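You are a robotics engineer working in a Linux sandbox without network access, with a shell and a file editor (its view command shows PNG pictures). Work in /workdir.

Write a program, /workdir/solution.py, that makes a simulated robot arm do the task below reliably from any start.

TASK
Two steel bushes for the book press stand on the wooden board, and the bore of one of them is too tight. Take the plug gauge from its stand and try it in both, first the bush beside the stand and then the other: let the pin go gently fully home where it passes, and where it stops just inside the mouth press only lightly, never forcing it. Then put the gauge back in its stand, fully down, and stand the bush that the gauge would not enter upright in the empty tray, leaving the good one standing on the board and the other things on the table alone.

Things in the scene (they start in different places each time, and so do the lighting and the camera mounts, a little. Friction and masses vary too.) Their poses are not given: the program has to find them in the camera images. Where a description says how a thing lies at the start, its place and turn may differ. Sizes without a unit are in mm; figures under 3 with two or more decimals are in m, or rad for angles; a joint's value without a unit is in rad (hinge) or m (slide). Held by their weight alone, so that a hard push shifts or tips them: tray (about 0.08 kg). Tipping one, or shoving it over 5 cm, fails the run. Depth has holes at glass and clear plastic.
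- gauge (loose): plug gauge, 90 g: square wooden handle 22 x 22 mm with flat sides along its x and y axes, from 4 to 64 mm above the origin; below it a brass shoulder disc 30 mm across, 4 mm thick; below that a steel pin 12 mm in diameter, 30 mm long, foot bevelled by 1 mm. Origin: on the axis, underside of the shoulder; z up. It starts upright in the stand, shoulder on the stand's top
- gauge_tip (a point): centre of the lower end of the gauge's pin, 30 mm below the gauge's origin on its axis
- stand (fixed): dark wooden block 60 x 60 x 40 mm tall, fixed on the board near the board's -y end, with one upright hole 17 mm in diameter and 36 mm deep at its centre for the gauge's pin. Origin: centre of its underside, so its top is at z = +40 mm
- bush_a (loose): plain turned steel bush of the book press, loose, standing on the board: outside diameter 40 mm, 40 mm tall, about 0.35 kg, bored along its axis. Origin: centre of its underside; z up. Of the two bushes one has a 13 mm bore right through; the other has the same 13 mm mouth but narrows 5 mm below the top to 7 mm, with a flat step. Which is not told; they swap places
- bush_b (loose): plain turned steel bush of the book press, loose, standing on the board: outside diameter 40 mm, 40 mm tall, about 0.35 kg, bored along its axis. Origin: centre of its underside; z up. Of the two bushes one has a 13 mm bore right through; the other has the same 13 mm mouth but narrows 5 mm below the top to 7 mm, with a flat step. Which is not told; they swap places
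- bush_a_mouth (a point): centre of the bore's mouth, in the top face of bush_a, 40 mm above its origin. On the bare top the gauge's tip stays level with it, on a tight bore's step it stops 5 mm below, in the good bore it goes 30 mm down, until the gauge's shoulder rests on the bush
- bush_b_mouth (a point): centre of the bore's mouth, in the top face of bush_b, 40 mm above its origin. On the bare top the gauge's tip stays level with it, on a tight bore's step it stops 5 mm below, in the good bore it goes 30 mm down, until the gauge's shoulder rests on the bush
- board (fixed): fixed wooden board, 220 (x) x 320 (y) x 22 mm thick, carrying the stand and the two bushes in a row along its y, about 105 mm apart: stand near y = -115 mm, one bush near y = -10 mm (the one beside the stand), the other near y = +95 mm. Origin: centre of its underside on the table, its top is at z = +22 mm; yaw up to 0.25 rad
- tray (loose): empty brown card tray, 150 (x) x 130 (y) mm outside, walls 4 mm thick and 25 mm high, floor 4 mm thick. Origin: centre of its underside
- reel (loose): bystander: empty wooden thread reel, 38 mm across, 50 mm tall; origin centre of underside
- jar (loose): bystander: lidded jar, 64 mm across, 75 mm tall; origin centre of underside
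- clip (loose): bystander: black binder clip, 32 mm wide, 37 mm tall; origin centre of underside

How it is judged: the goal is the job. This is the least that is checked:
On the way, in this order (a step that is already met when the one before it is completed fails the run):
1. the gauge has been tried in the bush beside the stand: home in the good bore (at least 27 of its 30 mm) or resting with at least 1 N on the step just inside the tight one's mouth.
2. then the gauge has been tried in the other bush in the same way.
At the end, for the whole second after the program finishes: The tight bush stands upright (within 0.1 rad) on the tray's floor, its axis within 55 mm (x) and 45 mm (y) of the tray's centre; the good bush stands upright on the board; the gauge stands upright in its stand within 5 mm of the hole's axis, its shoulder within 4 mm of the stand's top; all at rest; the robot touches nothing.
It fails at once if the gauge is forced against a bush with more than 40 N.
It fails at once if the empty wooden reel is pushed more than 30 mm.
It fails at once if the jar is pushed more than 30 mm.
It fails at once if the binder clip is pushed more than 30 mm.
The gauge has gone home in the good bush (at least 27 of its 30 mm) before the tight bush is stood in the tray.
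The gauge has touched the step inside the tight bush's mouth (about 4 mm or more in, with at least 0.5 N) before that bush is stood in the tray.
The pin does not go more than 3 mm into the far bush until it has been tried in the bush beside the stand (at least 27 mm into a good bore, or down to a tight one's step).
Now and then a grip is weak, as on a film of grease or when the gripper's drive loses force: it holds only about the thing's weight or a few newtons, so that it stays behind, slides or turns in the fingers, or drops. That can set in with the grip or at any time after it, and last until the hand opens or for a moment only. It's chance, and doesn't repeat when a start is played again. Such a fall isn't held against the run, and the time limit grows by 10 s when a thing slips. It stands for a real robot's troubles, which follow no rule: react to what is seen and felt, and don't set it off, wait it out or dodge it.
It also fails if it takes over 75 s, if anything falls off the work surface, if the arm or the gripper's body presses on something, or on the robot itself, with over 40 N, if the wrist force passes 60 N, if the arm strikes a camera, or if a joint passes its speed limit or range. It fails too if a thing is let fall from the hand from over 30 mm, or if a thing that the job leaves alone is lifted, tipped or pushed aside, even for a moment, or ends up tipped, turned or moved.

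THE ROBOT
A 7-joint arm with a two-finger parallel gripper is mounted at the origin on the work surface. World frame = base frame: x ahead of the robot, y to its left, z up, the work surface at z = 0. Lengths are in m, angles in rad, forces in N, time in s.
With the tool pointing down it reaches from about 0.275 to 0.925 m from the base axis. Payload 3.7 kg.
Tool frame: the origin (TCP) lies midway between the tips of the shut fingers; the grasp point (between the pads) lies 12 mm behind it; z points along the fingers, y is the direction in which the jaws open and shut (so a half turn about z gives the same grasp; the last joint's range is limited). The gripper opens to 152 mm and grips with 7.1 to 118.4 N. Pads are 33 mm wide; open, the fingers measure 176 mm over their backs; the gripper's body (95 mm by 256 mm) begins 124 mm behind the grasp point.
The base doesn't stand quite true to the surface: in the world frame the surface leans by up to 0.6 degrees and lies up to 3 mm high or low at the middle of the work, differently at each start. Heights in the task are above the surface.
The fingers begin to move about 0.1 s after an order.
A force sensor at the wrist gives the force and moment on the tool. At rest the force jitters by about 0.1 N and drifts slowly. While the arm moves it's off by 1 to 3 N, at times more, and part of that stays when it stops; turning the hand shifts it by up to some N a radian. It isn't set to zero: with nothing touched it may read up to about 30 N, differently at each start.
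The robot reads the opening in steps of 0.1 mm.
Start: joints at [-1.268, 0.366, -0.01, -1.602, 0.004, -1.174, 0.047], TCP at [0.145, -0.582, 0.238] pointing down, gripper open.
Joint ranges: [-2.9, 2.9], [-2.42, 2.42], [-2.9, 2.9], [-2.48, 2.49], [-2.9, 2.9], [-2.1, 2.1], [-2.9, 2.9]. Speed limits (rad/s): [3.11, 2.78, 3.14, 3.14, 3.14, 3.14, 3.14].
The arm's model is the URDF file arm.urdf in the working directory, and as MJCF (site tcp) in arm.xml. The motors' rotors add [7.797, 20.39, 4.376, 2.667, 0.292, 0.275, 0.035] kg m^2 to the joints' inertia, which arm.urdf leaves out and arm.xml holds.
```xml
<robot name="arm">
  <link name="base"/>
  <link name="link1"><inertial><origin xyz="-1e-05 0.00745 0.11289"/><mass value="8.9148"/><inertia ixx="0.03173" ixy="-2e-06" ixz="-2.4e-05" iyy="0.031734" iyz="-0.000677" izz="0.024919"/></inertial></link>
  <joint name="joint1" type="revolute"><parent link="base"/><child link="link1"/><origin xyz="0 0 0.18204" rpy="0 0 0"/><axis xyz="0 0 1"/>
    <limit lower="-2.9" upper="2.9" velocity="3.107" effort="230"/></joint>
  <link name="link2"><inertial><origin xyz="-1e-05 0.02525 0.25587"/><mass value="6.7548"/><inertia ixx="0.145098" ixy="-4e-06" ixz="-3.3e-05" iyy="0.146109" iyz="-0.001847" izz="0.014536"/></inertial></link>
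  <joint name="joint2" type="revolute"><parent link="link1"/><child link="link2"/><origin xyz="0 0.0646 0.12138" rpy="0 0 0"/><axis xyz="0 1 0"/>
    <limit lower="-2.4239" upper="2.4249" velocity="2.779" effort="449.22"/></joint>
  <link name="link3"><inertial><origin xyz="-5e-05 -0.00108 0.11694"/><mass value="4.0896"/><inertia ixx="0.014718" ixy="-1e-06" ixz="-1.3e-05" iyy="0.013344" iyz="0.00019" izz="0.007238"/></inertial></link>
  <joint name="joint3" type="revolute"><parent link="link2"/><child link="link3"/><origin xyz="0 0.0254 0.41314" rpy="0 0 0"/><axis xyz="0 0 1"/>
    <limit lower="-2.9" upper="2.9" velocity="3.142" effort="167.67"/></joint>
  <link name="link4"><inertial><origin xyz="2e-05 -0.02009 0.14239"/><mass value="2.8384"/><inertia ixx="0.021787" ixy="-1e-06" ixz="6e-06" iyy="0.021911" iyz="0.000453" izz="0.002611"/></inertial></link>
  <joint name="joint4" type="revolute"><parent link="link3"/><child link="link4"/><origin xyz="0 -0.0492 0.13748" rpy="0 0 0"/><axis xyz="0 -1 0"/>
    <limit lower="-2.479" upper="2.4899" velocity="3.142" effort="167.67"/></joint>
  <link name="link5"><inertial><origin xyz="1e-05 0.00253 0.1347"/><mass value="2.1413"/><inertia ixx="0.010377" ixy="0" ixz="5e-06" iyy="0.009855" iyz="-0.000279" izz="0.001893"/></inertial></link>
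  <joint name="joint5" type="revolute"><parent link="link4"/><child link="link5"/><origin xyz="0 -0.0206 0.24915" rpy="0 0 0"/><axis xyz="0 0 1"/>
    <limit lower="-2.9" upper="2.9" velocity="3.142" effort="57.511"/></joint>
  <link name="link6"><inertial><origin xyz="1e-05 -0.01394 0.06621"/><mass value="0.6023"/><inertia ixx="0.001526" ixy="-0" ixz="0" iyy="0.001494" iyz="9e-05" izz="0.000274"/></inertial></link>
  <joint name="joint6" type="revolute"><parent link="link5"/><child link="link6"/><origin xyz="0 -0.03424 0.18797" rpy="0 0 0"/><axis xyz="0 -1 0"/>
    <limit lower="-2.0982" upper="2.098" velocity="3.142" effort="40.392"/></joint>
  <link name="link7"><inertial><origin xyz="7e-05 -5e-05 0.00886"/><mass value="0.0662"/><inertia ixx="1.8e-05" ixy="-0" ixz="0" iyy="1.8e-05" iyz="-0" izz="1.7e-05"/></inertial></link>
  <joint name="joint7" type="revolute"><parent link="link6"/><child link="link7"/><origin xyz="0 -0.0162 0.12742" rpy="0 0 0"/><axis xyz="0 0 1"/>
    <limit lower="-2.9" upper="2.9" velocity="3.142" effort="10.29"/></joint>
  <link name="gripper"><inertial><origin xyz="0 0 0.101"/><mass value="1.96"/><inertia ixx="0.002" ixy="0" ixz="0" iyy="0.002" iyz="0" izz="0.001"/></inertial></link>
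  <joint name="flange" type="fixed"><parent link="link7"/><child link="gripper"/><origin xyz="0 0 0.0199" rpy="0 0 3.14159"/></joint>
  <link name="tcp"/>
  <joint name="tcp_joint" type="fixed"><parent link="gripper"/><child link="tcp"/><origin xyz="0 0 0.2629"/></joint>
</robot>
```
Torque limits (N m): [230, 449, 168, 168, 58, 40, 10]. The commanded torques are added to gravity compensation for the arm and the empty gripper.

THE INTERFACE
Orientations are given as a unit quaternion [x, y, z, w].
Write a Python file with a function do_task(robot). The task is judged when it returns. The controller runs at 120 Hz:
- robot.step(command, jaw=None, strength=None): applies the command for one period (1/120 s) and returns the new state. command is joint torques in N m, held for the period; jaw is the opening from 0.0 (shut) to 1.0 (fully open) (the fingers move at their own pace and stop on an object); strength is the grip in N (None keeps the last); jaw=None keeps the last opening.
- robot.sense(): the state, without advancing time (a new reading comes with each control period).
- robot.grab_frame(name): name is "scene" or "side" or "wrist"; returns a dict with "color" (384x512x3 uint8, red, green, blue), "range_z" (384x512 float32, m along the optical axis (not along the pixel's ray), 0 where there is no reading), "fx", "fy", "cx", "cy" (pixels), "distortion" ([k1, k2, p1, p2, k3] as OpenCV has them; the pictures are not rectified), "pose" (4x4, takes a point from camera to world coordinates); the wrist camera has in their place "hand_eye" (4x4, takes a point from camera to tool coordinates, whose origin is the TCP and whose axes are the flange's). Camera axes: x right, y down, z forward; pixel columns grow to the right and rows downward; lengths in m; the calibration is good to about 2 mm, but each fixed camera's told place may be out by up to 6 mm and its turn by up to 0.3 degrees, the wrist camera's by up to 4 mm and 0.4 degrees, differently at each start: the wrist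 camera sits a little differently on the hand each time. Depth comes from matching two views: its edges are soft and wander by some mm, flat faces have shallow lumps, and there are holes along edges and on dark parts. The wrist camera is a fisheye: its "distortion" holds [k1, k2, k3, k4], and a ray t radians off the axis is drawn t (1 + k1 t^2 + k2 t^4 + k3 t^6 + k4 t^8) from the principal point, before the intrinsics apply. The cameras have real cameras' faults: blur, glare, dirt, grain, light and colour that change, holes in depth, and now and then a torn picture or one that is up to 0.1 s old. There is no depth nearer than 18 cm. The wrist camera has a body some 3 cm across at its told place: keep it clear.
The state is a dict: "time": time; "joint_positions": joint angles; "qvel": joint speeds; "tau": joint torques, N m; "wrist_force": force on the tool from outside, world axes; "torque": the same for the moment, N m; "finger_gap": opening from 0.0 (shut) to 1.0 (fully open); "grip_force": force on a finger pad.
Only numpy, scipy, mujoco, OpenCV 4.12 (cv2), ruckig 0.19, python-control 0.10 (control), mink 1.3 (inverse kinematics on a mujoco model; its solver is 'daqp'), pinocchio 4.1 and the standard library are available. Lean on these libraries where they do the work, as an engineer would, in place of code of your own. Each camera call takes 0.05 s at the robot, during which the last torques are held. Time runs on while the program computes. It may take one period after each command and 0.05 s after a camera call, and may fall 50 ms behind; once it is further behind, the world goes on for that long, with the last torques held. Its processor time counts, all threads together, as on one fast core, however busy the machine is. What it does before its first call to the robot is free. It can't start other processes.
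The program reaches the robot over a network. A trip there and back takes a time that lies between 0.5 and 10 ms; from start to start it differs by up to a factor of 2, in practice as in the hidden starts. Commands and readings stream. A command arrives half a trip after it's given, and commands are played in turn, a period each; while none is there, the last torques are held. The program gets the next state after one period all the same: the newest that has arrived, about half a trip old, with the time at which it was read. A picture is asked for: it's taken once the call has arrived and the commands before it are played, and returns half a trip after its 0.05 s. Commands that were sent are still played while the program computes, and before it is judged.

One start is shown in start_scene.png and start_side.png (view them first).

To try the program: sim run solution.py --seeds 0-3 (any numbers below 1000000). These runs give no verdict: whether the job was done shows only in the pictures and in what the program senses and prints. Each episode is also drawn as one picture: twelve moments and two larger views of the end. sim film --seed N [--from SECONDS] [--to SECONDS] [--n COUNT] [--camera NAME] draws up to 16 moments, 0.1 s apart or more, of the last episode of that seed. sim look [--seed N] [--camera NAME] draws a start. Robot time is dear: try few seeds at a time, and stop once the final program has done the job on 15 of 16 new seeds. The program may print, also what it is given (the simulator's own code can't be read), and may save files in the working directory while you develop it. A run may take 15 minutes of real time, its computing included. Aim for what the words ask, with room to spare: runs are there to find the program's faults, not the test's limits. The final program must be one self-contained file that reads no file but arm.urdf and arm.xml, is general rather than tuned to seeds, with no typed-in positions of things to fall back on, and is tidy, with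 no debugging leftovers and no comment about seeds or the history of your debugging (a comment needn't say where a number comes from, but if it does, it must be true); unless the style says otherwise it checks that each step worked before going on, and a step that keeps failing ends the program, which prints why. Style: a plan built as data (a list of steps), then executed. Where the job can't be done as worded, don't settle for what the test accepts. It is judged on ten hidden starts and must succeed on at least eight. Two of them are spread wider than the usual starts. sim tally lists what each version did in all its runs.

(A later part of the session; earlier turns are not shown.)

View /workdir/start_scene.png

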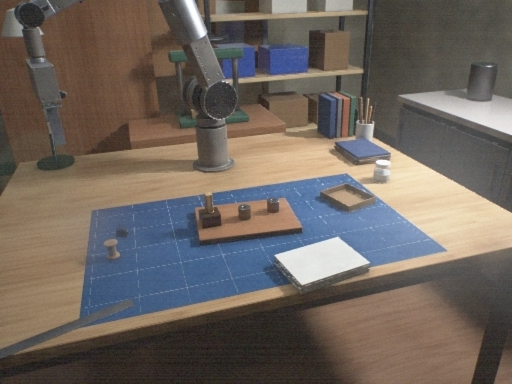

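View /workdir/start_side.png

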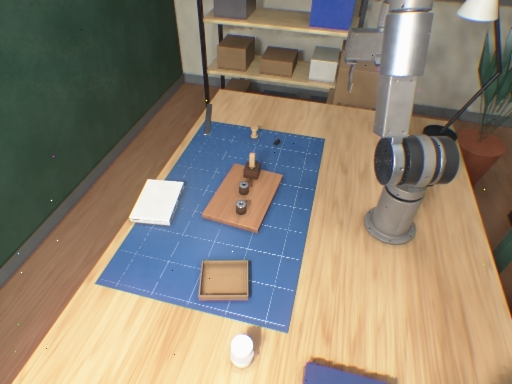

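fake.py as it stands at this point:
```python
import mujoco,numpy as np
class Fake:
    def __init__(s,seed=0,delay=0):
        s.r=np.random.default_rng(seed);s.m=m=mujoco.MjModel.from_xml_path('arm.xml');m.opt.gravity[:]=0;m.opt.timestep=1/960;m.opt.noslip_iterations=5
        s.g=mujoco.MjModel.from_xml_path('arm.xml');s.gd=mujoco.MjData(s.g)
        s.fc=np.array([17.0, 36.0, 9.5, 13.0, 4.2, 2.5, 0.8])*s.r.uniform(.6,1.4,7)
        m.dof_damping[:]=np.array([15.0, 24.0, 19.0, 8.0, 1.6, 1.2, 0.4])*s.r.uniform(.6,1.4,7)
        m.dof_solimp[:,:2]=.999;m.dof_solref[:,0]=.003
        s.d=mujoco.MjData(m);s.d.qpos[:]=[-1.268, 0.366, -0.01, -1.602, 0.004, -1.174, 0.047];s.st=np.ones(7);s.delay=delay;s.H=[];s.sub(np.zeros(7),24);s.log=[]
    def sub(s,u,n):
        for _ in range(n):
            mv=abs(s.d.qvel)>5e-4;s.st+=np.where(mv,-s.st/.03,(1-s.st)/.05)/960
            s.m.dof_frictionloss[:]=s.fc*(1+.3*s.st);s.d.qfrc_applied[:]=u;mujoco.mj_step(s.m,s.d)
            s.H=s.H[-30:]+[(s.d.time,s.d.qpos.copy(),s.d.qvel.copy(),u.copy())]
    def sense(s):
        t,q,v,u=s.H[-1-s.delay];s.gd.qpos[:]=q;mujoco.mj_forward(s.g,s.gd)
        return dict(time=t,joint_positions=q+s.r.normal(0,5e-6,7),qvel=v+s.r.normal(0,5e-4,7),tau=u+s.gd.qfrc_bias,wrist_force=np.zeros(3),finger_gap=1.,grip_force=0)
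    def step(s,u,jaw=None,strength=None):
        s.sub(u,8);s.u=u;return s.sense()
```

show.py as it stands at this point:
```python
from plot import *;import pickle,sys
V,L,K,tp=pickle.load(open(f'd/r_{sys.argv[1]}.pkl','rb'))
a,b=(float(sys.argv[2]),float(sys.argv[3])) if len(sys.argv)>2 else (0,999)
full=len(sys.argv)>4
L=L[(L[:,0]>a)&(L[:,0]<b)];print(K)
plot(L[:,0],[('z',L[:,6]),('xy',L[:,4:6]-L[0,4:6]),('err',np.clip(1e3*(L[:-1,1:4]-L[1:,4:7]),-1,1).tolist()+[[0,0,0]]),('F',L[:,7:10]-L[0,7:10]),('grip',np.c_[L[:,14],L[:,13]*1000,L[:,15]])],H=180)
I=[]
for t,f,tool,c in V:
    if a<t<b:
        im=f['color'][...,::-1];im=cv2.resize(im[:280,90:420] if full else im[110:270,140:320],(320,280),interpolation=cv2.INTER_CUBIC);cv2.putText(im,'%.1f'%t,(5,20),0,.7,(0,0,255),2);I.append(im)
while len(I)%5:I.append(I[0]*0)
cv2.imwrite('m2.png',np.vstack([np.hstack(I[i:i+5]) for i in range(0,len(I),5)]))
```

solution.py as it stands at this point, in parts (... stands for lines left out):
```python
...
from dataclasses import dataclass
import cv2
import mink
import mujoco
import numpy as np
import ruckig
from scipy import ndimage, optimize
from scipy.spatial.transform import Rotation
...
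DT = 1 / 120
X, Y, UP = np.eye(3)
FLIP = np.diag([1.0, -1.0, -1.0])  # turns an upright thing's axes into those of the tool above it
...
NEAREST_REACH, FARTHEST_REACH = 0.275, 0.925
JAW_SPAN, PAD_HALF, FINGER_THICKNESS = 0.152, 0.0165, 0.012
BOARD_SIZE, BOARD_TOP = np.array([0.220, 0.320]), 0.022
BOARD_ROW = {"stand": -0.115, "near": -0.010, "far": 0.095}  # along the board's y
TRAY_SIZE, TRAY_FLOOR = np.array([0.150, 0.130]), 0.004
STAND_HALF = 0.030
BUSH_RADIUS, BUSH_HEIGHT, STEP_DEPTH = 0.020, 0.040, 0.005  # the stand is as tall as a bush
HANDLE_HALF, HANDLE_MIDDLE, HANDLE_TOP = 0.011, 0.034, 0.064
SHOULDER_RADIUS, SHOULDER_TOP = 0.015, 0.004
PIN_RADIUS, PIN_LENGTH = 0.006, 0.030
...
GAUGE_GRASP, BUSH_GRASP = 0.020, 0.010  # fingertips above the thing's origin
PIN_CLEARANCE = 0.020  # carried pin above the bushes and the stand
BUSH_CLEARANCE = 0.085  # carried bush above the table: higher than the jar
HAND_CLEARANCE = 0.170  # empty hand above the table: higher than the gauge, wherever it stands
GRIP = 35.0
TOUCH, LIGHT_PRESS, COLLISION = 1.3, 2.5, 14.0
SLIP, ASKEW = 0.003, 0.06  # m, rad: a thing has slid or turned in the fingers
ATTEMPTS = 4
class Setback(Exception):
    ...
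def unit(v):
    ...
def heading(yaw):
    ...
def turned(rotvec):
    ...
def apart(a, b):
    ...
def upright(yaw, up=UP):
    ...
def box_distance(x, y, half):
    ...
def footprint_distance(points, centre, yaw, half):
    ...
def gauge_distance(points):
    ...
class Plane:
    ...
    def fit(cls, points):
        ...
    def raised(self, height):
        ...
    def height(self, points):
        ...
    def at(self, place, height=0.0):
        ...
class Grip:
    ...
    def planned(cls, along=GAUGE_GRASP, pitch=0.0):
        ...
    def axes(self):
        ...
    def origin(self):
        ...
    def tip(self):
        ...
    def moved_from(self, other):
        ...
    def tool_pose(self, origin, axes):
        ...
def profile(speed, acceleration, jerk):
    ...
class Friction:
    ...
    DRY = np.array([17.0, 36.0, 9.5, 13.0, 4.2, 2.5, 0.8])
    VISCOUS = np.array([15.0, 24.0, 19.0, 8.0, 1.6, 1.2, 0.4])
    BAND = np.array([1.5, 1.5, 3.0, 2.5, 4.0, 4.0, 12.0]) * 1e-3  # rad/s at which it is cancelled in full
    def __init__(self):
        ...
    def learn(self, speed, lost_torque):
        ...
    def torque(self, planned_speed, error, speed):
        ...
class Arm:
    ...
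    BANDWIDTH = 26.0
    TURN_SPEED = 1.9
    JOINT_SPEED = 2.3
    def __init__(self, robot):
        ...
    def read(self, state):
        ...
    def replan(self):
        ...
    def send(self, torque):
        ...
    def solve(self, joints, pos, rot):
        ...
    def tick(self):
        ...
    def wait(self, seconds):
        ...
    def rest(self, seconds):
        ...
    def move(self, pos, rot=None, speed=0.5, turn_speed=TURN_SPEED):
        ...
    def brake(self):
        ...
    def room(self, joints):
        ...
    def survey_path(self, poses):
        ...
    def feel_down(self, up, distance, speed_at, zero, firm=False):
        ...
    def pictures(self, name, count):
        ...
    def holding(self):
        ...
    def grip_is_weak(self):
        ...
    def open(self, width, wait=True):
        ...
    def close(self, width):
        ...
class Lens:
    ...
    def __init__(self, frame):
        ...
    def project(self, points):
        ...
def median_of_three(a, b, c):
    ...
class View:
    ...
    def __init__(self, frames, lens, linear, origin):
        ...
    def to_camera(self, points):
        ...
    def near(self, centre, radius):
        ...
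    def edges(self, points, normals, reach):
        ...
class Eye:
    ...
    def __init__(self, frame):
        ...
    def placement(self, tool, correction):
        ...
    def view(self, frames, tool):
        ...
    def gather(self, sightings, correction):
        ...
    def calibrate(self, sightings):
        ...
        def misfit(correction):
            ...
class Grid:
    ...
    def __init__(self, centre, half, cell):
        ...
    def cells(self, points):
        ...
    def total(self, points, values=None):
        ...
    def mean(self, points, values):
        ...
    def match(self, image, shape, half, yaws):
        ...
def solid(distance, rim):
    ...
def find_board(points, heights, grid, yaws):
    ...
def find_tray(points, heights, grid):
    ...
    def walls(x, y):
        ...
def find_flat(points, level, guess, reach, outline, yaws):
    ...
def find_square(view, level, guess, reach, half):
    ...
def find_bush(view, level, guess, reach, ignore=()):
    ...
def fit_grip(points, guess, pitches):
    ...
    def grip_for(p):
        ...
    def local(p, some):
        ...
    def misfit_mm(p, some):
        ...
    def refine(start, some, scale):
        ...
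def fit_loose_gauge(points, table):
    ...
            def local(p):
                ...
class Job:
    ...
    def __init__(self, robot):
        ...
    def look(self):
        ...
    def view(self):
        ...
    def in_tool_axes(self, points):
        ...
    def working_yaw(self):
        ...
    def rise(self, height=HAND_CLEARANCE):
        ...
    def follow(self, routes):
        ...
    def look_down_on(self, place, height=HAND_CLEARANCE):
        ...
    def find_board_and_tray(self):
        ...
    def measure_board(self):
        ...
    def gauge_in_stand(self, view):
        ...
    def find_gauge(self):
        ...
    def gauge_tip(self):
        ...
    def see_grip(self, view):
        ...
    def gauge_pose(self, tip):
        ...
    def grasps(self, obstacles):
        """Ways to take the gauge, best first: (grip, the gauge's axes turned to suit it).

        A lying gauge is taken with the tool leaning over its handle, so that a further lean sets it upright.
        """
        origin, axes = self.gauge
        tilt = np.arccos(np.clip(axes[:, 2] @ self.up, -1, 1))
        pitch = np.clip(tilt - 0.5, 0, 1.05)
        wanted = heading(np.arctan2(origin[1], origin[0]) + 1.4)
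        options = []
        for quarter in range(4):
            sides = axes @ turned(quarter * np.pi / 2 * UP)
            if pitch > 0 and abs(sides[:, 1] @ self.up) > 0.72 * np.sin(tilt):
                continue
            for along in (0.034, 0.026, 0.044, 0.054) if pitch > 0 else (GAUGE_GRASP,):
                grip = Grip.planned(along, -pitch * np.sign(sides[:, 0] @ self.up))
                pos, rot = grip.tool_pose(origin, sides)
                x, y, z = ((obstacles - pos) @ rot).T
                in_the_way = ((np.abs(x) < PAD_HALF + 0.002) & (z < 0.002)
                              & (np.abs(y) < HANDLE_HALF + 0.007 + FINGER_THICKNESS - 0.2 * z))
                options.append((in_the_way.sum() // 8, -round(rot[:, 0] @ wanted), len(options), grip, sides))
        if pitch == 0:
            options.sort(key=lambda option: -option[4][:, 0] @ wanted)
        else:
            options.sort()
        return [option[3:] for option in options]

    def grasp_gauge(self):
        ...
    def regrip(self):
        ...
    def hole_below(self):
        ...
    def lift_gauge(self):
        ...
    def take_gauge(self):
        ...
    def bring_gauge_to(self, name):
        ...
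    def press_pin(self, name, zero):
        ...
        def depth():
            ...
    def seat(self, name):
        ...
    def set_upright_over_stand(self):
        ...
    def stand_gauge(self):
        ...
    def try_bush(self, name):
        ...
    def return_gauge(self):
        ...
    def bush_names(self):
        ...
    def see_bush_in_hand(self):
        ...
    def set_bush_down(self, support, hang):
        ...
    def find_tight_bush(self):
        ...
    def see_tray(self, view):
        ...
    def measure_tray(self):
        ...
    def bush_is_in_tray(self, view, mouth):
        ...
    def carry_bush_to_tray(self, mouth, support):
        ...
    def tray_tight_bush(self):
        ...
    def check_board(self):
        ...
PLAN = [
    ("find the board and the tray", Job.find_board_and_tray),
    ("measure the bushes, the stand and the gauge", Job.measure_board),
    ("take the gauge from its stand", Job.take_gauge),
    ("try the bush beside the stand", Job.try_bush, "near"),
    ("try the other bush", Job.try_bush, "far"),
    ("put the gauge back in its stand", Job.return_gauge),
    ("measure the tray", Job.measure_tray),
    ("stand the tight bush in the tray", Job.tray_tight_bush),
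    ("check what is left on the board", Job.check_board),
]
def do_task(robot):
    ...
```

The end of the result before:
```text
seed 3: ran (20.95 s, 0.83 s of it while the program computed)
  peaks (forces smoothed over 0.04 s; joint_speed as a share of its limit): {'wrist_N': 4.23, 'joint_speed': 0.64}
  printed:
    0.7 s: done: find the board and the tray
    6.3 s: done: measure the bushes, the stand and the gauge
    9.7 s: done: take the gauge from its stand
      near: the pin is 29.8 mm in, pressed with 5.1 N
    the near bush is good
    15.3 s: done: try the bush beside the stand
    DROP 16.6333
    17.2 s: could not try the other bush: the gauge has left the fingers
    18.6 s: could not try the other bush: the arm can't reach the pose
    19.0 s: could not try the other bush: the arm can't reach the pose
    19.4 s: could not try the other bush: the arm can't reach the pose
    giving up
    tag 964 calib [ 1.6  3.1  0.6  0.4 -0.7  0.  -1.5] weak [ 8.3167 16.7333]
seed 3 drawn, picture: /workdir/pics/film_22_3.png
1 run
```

```bash
cd /workdir; python show.py 964 16 46 f; cat > t9.py <<'E'
import pickle,sys,time
from fake import Fake
exec(open('solution.py').read())
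V,L,K,tp=pickle.load(open(f'd/r_{sys.argv[1]}.pkl','rb'))
T=float(sys.argv[2]);t,f,tool,c=min(V,key=lambda v:abs(v[0]-T))
r=Fake();r.d.qpos[:]=L[np.argmin(abs(L[:,0]-t)),16:23];r.sub(np.zeros(7),30)
j=Job(r);j.__dict__.update(K);j.eye=Eye(f);j.eye.correction=c;j.table=Plane(tp,j.up);j.tops=j.table.raised(.062)
v=j.eye.view([f]*3,tool);j.look_down_on=lambda *a:v;j.arm.held_at=v.origin
t0=time.time();ob=j.find_gauge();print(j.gauge,j.table.height(j.gauge[0]),time.time()-t0)
im=cv2.resize(f['color'][...,::-1],None,fx=3,fy=3,interpolation=cv2.INTER_CUBIC)
B=np.array([[x,y,z] for x in(-.011,.011) for y in(-.011,.011) for z in(.004,.064)]+[[0,0,-.03]])
for p in v.lens.project(v.to_camera(B@j.gauge[1].T+j.gauge[0])):cv2.circle(im,(int(p[0]*3+1),int(p[1]*3+1)),3,(0,0,255),-1)
cv2.imwrite('m.png',im[:830])
s0=j.arm.survey_path
def sp(p):
    r=s0(p);print(len(p),p[-1][1][:,2].round(2),p[-1][1][:,0].round(2),np.round(r,2));return r
j.arm.survey_path=sp;j.arm.close=lambda w:0;j.arm.open=lambda *a,**k:0;j.gauge=None;j.pitch_bias=0
j.grasp_gauge()
E
python t9.py 964 18.5
```

View /workdir/m.png

```text
{'mouths': {'near': array([ 0.575442  , -0.05351621,  0.0605237 ]), 'far': array([0.56238616, 0.05175585, 0.06062163]), 'stand': array([ 0.56280837, -0.16101917,  0.06019042])}, 'board': (array([ 0.581, -0.043,  0.   ]), np.float64(0.0350000000000006)), 'tray': (array([0.5125, 0.3125, 0.    ]), np.float64(0.22920367320510504)), 'stand': (array([ 0.5627476 , -0.16085628,  0.06027174]), np.float64(1.4000000000000001)), 'up': array([-0.00971155, -0.00272213,  0.99994914])}
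(array([0.52010085, 0.0213145 , 0.03528248]), array([[-0.05142934, -0.91112494, -0.40890876],
       [ 0.08911327, -0.41200408,  0.90681391],
       [-0.99469284,  0.01019765,  0.10238243]])) 0.03701174065881656 0.04266047477722168
2 [ 0.27 -0.59  0.76] [-0.31  0.7   0.65] [-4.069e+01  1.000e-02]
3 [ 0.27 -0.59  0.76] [-0.31  0.7   0.65] [-0.51  0.75]
2 [ 0.27 -0.59  0.76] [-0.31  0.7   0.65] [-7.47  0.07]
3 [ 0.27 -0.59  0.76] [-0.31  0.7   0.65] [-0.52  0.74]
2 [ 0.27 -0.59  0.76] [ 0.31 -0.7  -0.65] [-0.27  1.29]
3 [ 0.27 -0.59  0.76] [ 0.31 -0.7  -0.65] [-0.27  1.9 ]
2 [ 0.27 -0.59  0.76] [ 0.31 -0.7  -0.65] [-0.27  1.3 ]
3 [ 0.27 -0.59  0.76] [ 0.31 -0.7  -0.65] [-0.27  1.9 ]
2 [ 0.27 -0.59  0.76] [-0.31  0.7   0.65] [-2.309e+01  2.000e-02]
3 [ 0.27 -0.59  0.76] [-0.31  0.7   0.65] [-0.49  0.8 ]
2 [ 0.27 -0.59  0.76] [ 0.31 -0.7  -0.65] [-0.27  1.28]
3 [ 0.27 -0.59  0.76] [ 0.31 -0.7  -0.65] [-0.27  1.87]
2 [ 0.27 -0.59  0.76] [-0.31  0.7   0.65] [-8.43  0.04]
3 [ 0.27 -0.59  0.76] [-0.31  0.7   0.65] [-0.5   0.77]
2 [ 0.27 -0.59  0.76] [ 0.31 -0.7  -0.65] [-0.27  1.28]
3 [ 0.27 -0.59  0.76] [ 0.31 -0.7  -0.65] [-0.27  1.89]
Traceback (most recent call last):
  File "/workdir/t9.py", line 18, in <module>
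    j.grasp_gauge()
    ~~~~~~~~~~~~~^^
  File "<string>", line 852, in grasp_gauge
  File "<string>", line 695, in follow
Setback: the arm can't reach the pose
```

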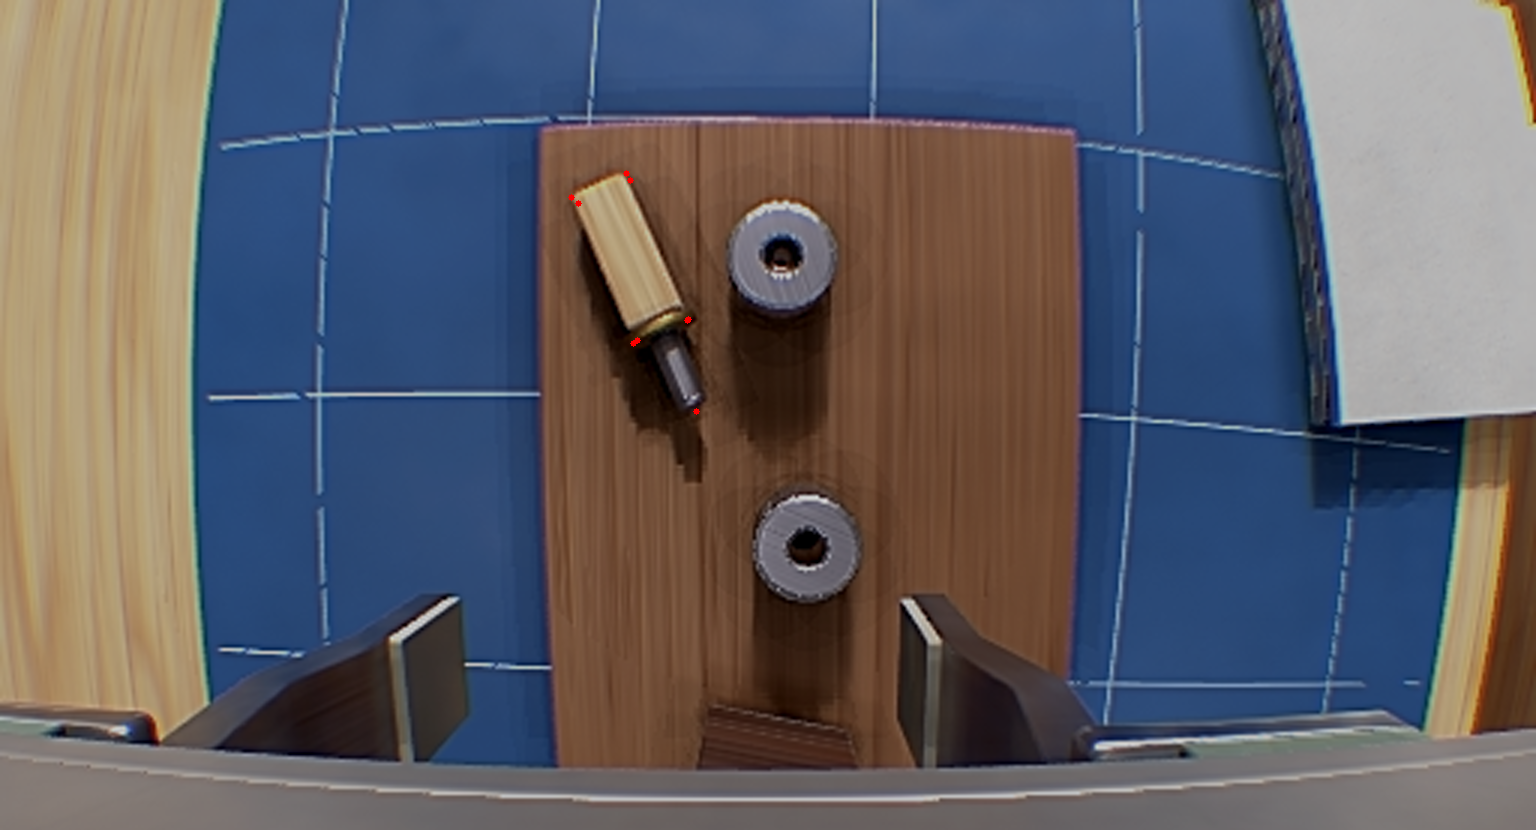

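```bash
cd /workdir; sed -i 's/Grip.planned(along, -pitch \* np.sign/Grip.planned(along, pitch * np.sign/' solution.py; python t9.py 964 18.5 | tail -3
cat > t10.py <<'E'
import pickle,sys,time
from fake import Fake
exec(open('solution.py').read())
rng=np.random.default_rng(0);bad=0
r=Fake();j=Job(r);a=j.arm;j.table=Plane(0*X,UP);j.tops=j.table.raised(.062);j.pitch_bias=0
stat={}
def mv(pos,rot=None,speed=.5,turn_speed=1.9):
    s0,r0=a.goal,a.goal_rot;rot=r0 if rot is None else rot;turn=Rotation.from_matrix(rot@r0.T).as_rotvec()
    T=max(np.linalg.norm(turn)/turn_speed,np.linalg.norm(pos-s0)/speed);n=40
    for s in np.arange(1,n+1)/n:
        v=a.solve(a.ik,s0+s*(pos-s0),turned(s*turn)@r0);stat['room']=min(stat['room'],a.room(a.ik.q));stat['v']=max(stat['v'],abs(v).max()*DT*n/max(T,.2))
    stat['T']+=T+.4;a.goal=a.pos=pos;a.goal_rot=a.rot=rot
a.move=mv;a.close=lambda w:0;a.open=lambda *a,**k:0
for i in range(150):
    a.ik.update(np.array([-1.268, 0.366, -0.01, -1.602, 0.004, -1.174, 0.047]));a.replan0=0;a.goal=np.array([.145,-.582,.238]);a.goal_rot=upright(-1.326)@FLIP
    stat.update(room=9,v=0,T=0)
    c=np.array([rng.uniform(.44,.64),rng.uniform(-.2,.05),0]);by=rng.uniform(-.25,.25);j.board=(c,by);j.mouths['stand']=c-.115*heading(by+np.pi/2)+.062*UP
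    o=c+[rng.uniform(-.08,.08),rng.uniform(-.15,.13),.037];h=rng.uniform(-3.14,3.14);el=rng.choice([-.06,.1,.3])
    mv(o*[1,1,0]+[0,0,.18],upright(0)@FLIP);mv(o*[1,1,0]+[0,-.06,.18],upright(by+1.57)@FLIP);stat.update(room=9,v=0,T=0)
    j.gauge=(o,upright(h)@turned((np.pi/2-el)*Y));st='grasp'
    try:
        j.grasp_gauge();mv(a.goal+.05*UP,speed=.09);st='erect';j.set_upright_over_stand();st='down';mv(*j.gauge_pose(j.mouths['stand']+.02*UP),speed=.2);mv(*j.gauge_pose(j.mouths['stand']-.03*UP),speed=.025);mv(a.goal-.055*a.goal_rot[:,2],speed=.2)
        st='look';j.look=lambda:0;j.eye=type('E',(),dict(told=np.array([[0,0,0,.065],[0,0,0,.022],[0,0,0,-.24]])));j.look_down_on(j.mouths['stand']);st='ok'
    except Setback: pass
    if st!='ok' or stat['room']<.03 or stat['v']>2.7 or i<5: print(st,o.round(2),round(h,2),el,{k:round(v,2) for k,v in stat.items()})
E
python t10.py
```

```text
       [ 0.08911327, -0.41200408,  0.90681391],
       [-0.99469284,  0.01019765,  0.10238243]])) 0.03701174065881656 0.03988838195800781
2 [ 0.19 -0.44 -0.88] [-0.37  0.8  -0.48] [0.34 1.9 ]
grasp [ 0.49 -0.05  0.04] 2.59 0.1 {'room': 9, 'v': 0, 'T': 0}
ok [ 0.64 -0.21  0.04] 2.24 0.1 {'room': np.float64(0.16), 'v': np.float64(2.63), 'T': np.float64(12.12)}
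ok [ 0.5  -0.02  0.04] -1.26 0.1 {'room': np.float64(0.21), 'v': np.float64(2.37), 'T': np.float64(12.04)}
ok [ 0.47 -0.15  0.04] -0.73 0.1 {'room': np.float64(0.16), 'v': np.float64(2.3), 'T': np.float64(13.31)}
ok [0.66 0.09 0.04] -0.7 0.3 {'room': np.float64(0.27), 'v': np.float64(2.3), 'T': np.float64(11.41)}
grasp [0.58 0.03 0.04] 2.73 -0.06 {'room': 9, 'v': 0, 'T': 0}
ok [ 0.53 -0.11  0.04] -0.68 -0.06 {'room': np.float64(-0.09), 'v': np.float64(2.3), 'T': np.float64(13.61)}
ok [ 0.56 -0.21  0.04] 1.86 0.3 {'room': np.float64(0.02), 'v': np.float64(2.31), 'T': np.float64(11.28)}
grasp [0.52 0.06 0.04] 3.11 0.3 {'room': 9, 'v': 0, 'T': 0}
grasp [0.53 0.03 0.04] 2.68 0.1 {'room': 9, 'v': 0, 'T': 0}
look [ 0.71 -0.08  0.04] -2.21 0.1 {'room': np.float64(0.1), 'v': np.float64(2.25), 'T': np.float64(10.65)}
grasp [ 0.49 -0.03  0.04] 2.69 0.1 {'room': 9, 'v': 0, 'T': 0}
grasp [ 0.43 -0.02  0.04] 2.93 -0.06 {'room': 9, 'v': 0, 'T': 0}
grasp [ 0.51 -0.21  0.04] 2.39 -0.06 {'room': 9, 'v': 0, 'T': 0}
grasp [ 0.41 -0.07  0.04] 2.58 0.1 {'room': 9, 'v': 0, 'T': 0}
grasp [ 0.51 -0.07  0.04] 3.07 0.1 {'room': 9, 'v': 0, 'T': 0}
look [ 0.6  -0.24  0.04] 3.1 0.1 {'room': np.float64(0.06), 'v': np.float64(2.61), 'T': np.float64(11.59)}
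grasp [ 0.64 -0.03  0.04] 3.01 0.1 {'room': 9, 'v': 0, 'T': 0}
grasp [ 0.43 -0.05  0.04] -2.68 0.1 {'room': 9, 'v': 0, 'T': 0}
grasp [ 0.48 -0.21  0.04] 2.79 0.1 {'room': 9, 'v': 0, 'T': 0}
grasp [ 0.44 -0.01  0.04] 2.66 0.1 {'room': 9, 'v': 0, 'T': 0}
grasp [ 0.44 -0.17  0.04] 2.79 -0.06 {'room': 9, 'v': 0, 'T': 0}
grasp [0.41 0.02 0.04] -2.54 0.3 {'room': 9, 'v': 0, 'T': 0}
look [0.57 0.02 0.04] -1.72 -0.06 {'room': np.float64(0.04), 'v': np.float64(2.3), 'T': np.float64(10.62)}
grasp [ 0.69 -0.05  0.04] -0.15 0.3 {'room': 9, 'v': 0, 'T': 0}
ok [ 0.5  -0.07  0.04] 0.48 -0.06 {'room': np.float64(-0.08), 'v': np.float64(2.3), 'T': np.float64(13.21)}
ok [0.47 0.01 0.04] -1.94 0.1 {'room': np.float64(0.03), 'v': np.float64(2.3), 'T': np.float64(12.83)}
ok [0.53 0.02 0.04] -1.99 0.1 {'room': np.float64(0.01), 'v': np.float64(2.4), 'T': np.float64(12.02)}
ok [ 0.48 -0.17  0.04] -1.92 -0.06 {'room': np.float64(-0.01), 'v': np.float64(2.3), 'T': np.float64(11.9)}
ok [ 0.56 -0.04  0.04] -0.59 -0.06 {'room': np.float64(-0.09), 'v': np.float64(2.3), 'T': np.float64(13.66)}
grasp [ 0.53 -0.11  0.04] 2.69 0.3 {'room': 9, 'v': 0, 'T': 0}
erect [ 0.62 -0.04  0.04] -1.15 0.1 {'room': np.float64(0.43), 'v': np.float64(2.3), 'T': np.float64(4.46)}
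grasp [0.49 0.01 0.04] 2.44 0.3 {'room': 9, 'v': 0, 'T': 0}
ok [ 0.56 -0.22  0.04] -2.97 0.1 {'room': np.float64(-0.01), 'v': np.float64(2.29), 'T': np.float64(12.77)}
erect [ 0.62 -0.2   0.04] -1.6 -0.06 {'room': np.float64(0.52), 'v': np.float64(1.96), 'T': np.float64(4.4)}
grasp [ 0.58 -0.01  0.04] -3.05 -0.06 {'room': 9, 'v': 0, 'T': 0}
grasp [0.61 0.01 0.04] 2.87 0.1 {'room': 9, 'v': 0, 'T': 0}
ok [ 0.65 -0.07  0.04] 2.17 -0.06 {'room': np.float64(0.03), 'v': np.float64(2.2), 'T': np.float64(11.79)}
grasp [0.44 0.13 0.04] -2.58 -0.06 {'room': 9, 'v': 0, 'T': 0}
grasp [ 0.45 -0.09  0.04] 2.48 -0.06 {'room': 9, 'v': 0, 'T': 0}
erect [ 0.56 -0.1   0.04] -2.85 -0.06 {'room': np.float64(0.17), 'v': np.float64(2.38), 'T': np.float64(7.87)}
grasp [0.6  0.11 0.04] -3.12 0.1 {'room': 9, 'v': 0, 'T': 0}
erect [ 0.51 -0.09  0.04] -1.25 0.1 {'room': np.float64(0.34), 'v': np.float64(2.3), 'T': np.float64(4.43)}
ok [ 0.62 -0.17  0.04] 2.48 0.1 {'room': np.float64(0.13), 'v': np.float64(2.82), 'T': np.float64(13.58)}
grasp [ 0.61 -0.05  0.04] 2.65 0.1 {'room': 9, 'v': 0, 'T': 0}
grasp [0.49 0.01 0.04] -3.06 0.3 {'room': 9, 'v': 0, 'T': 0}
```

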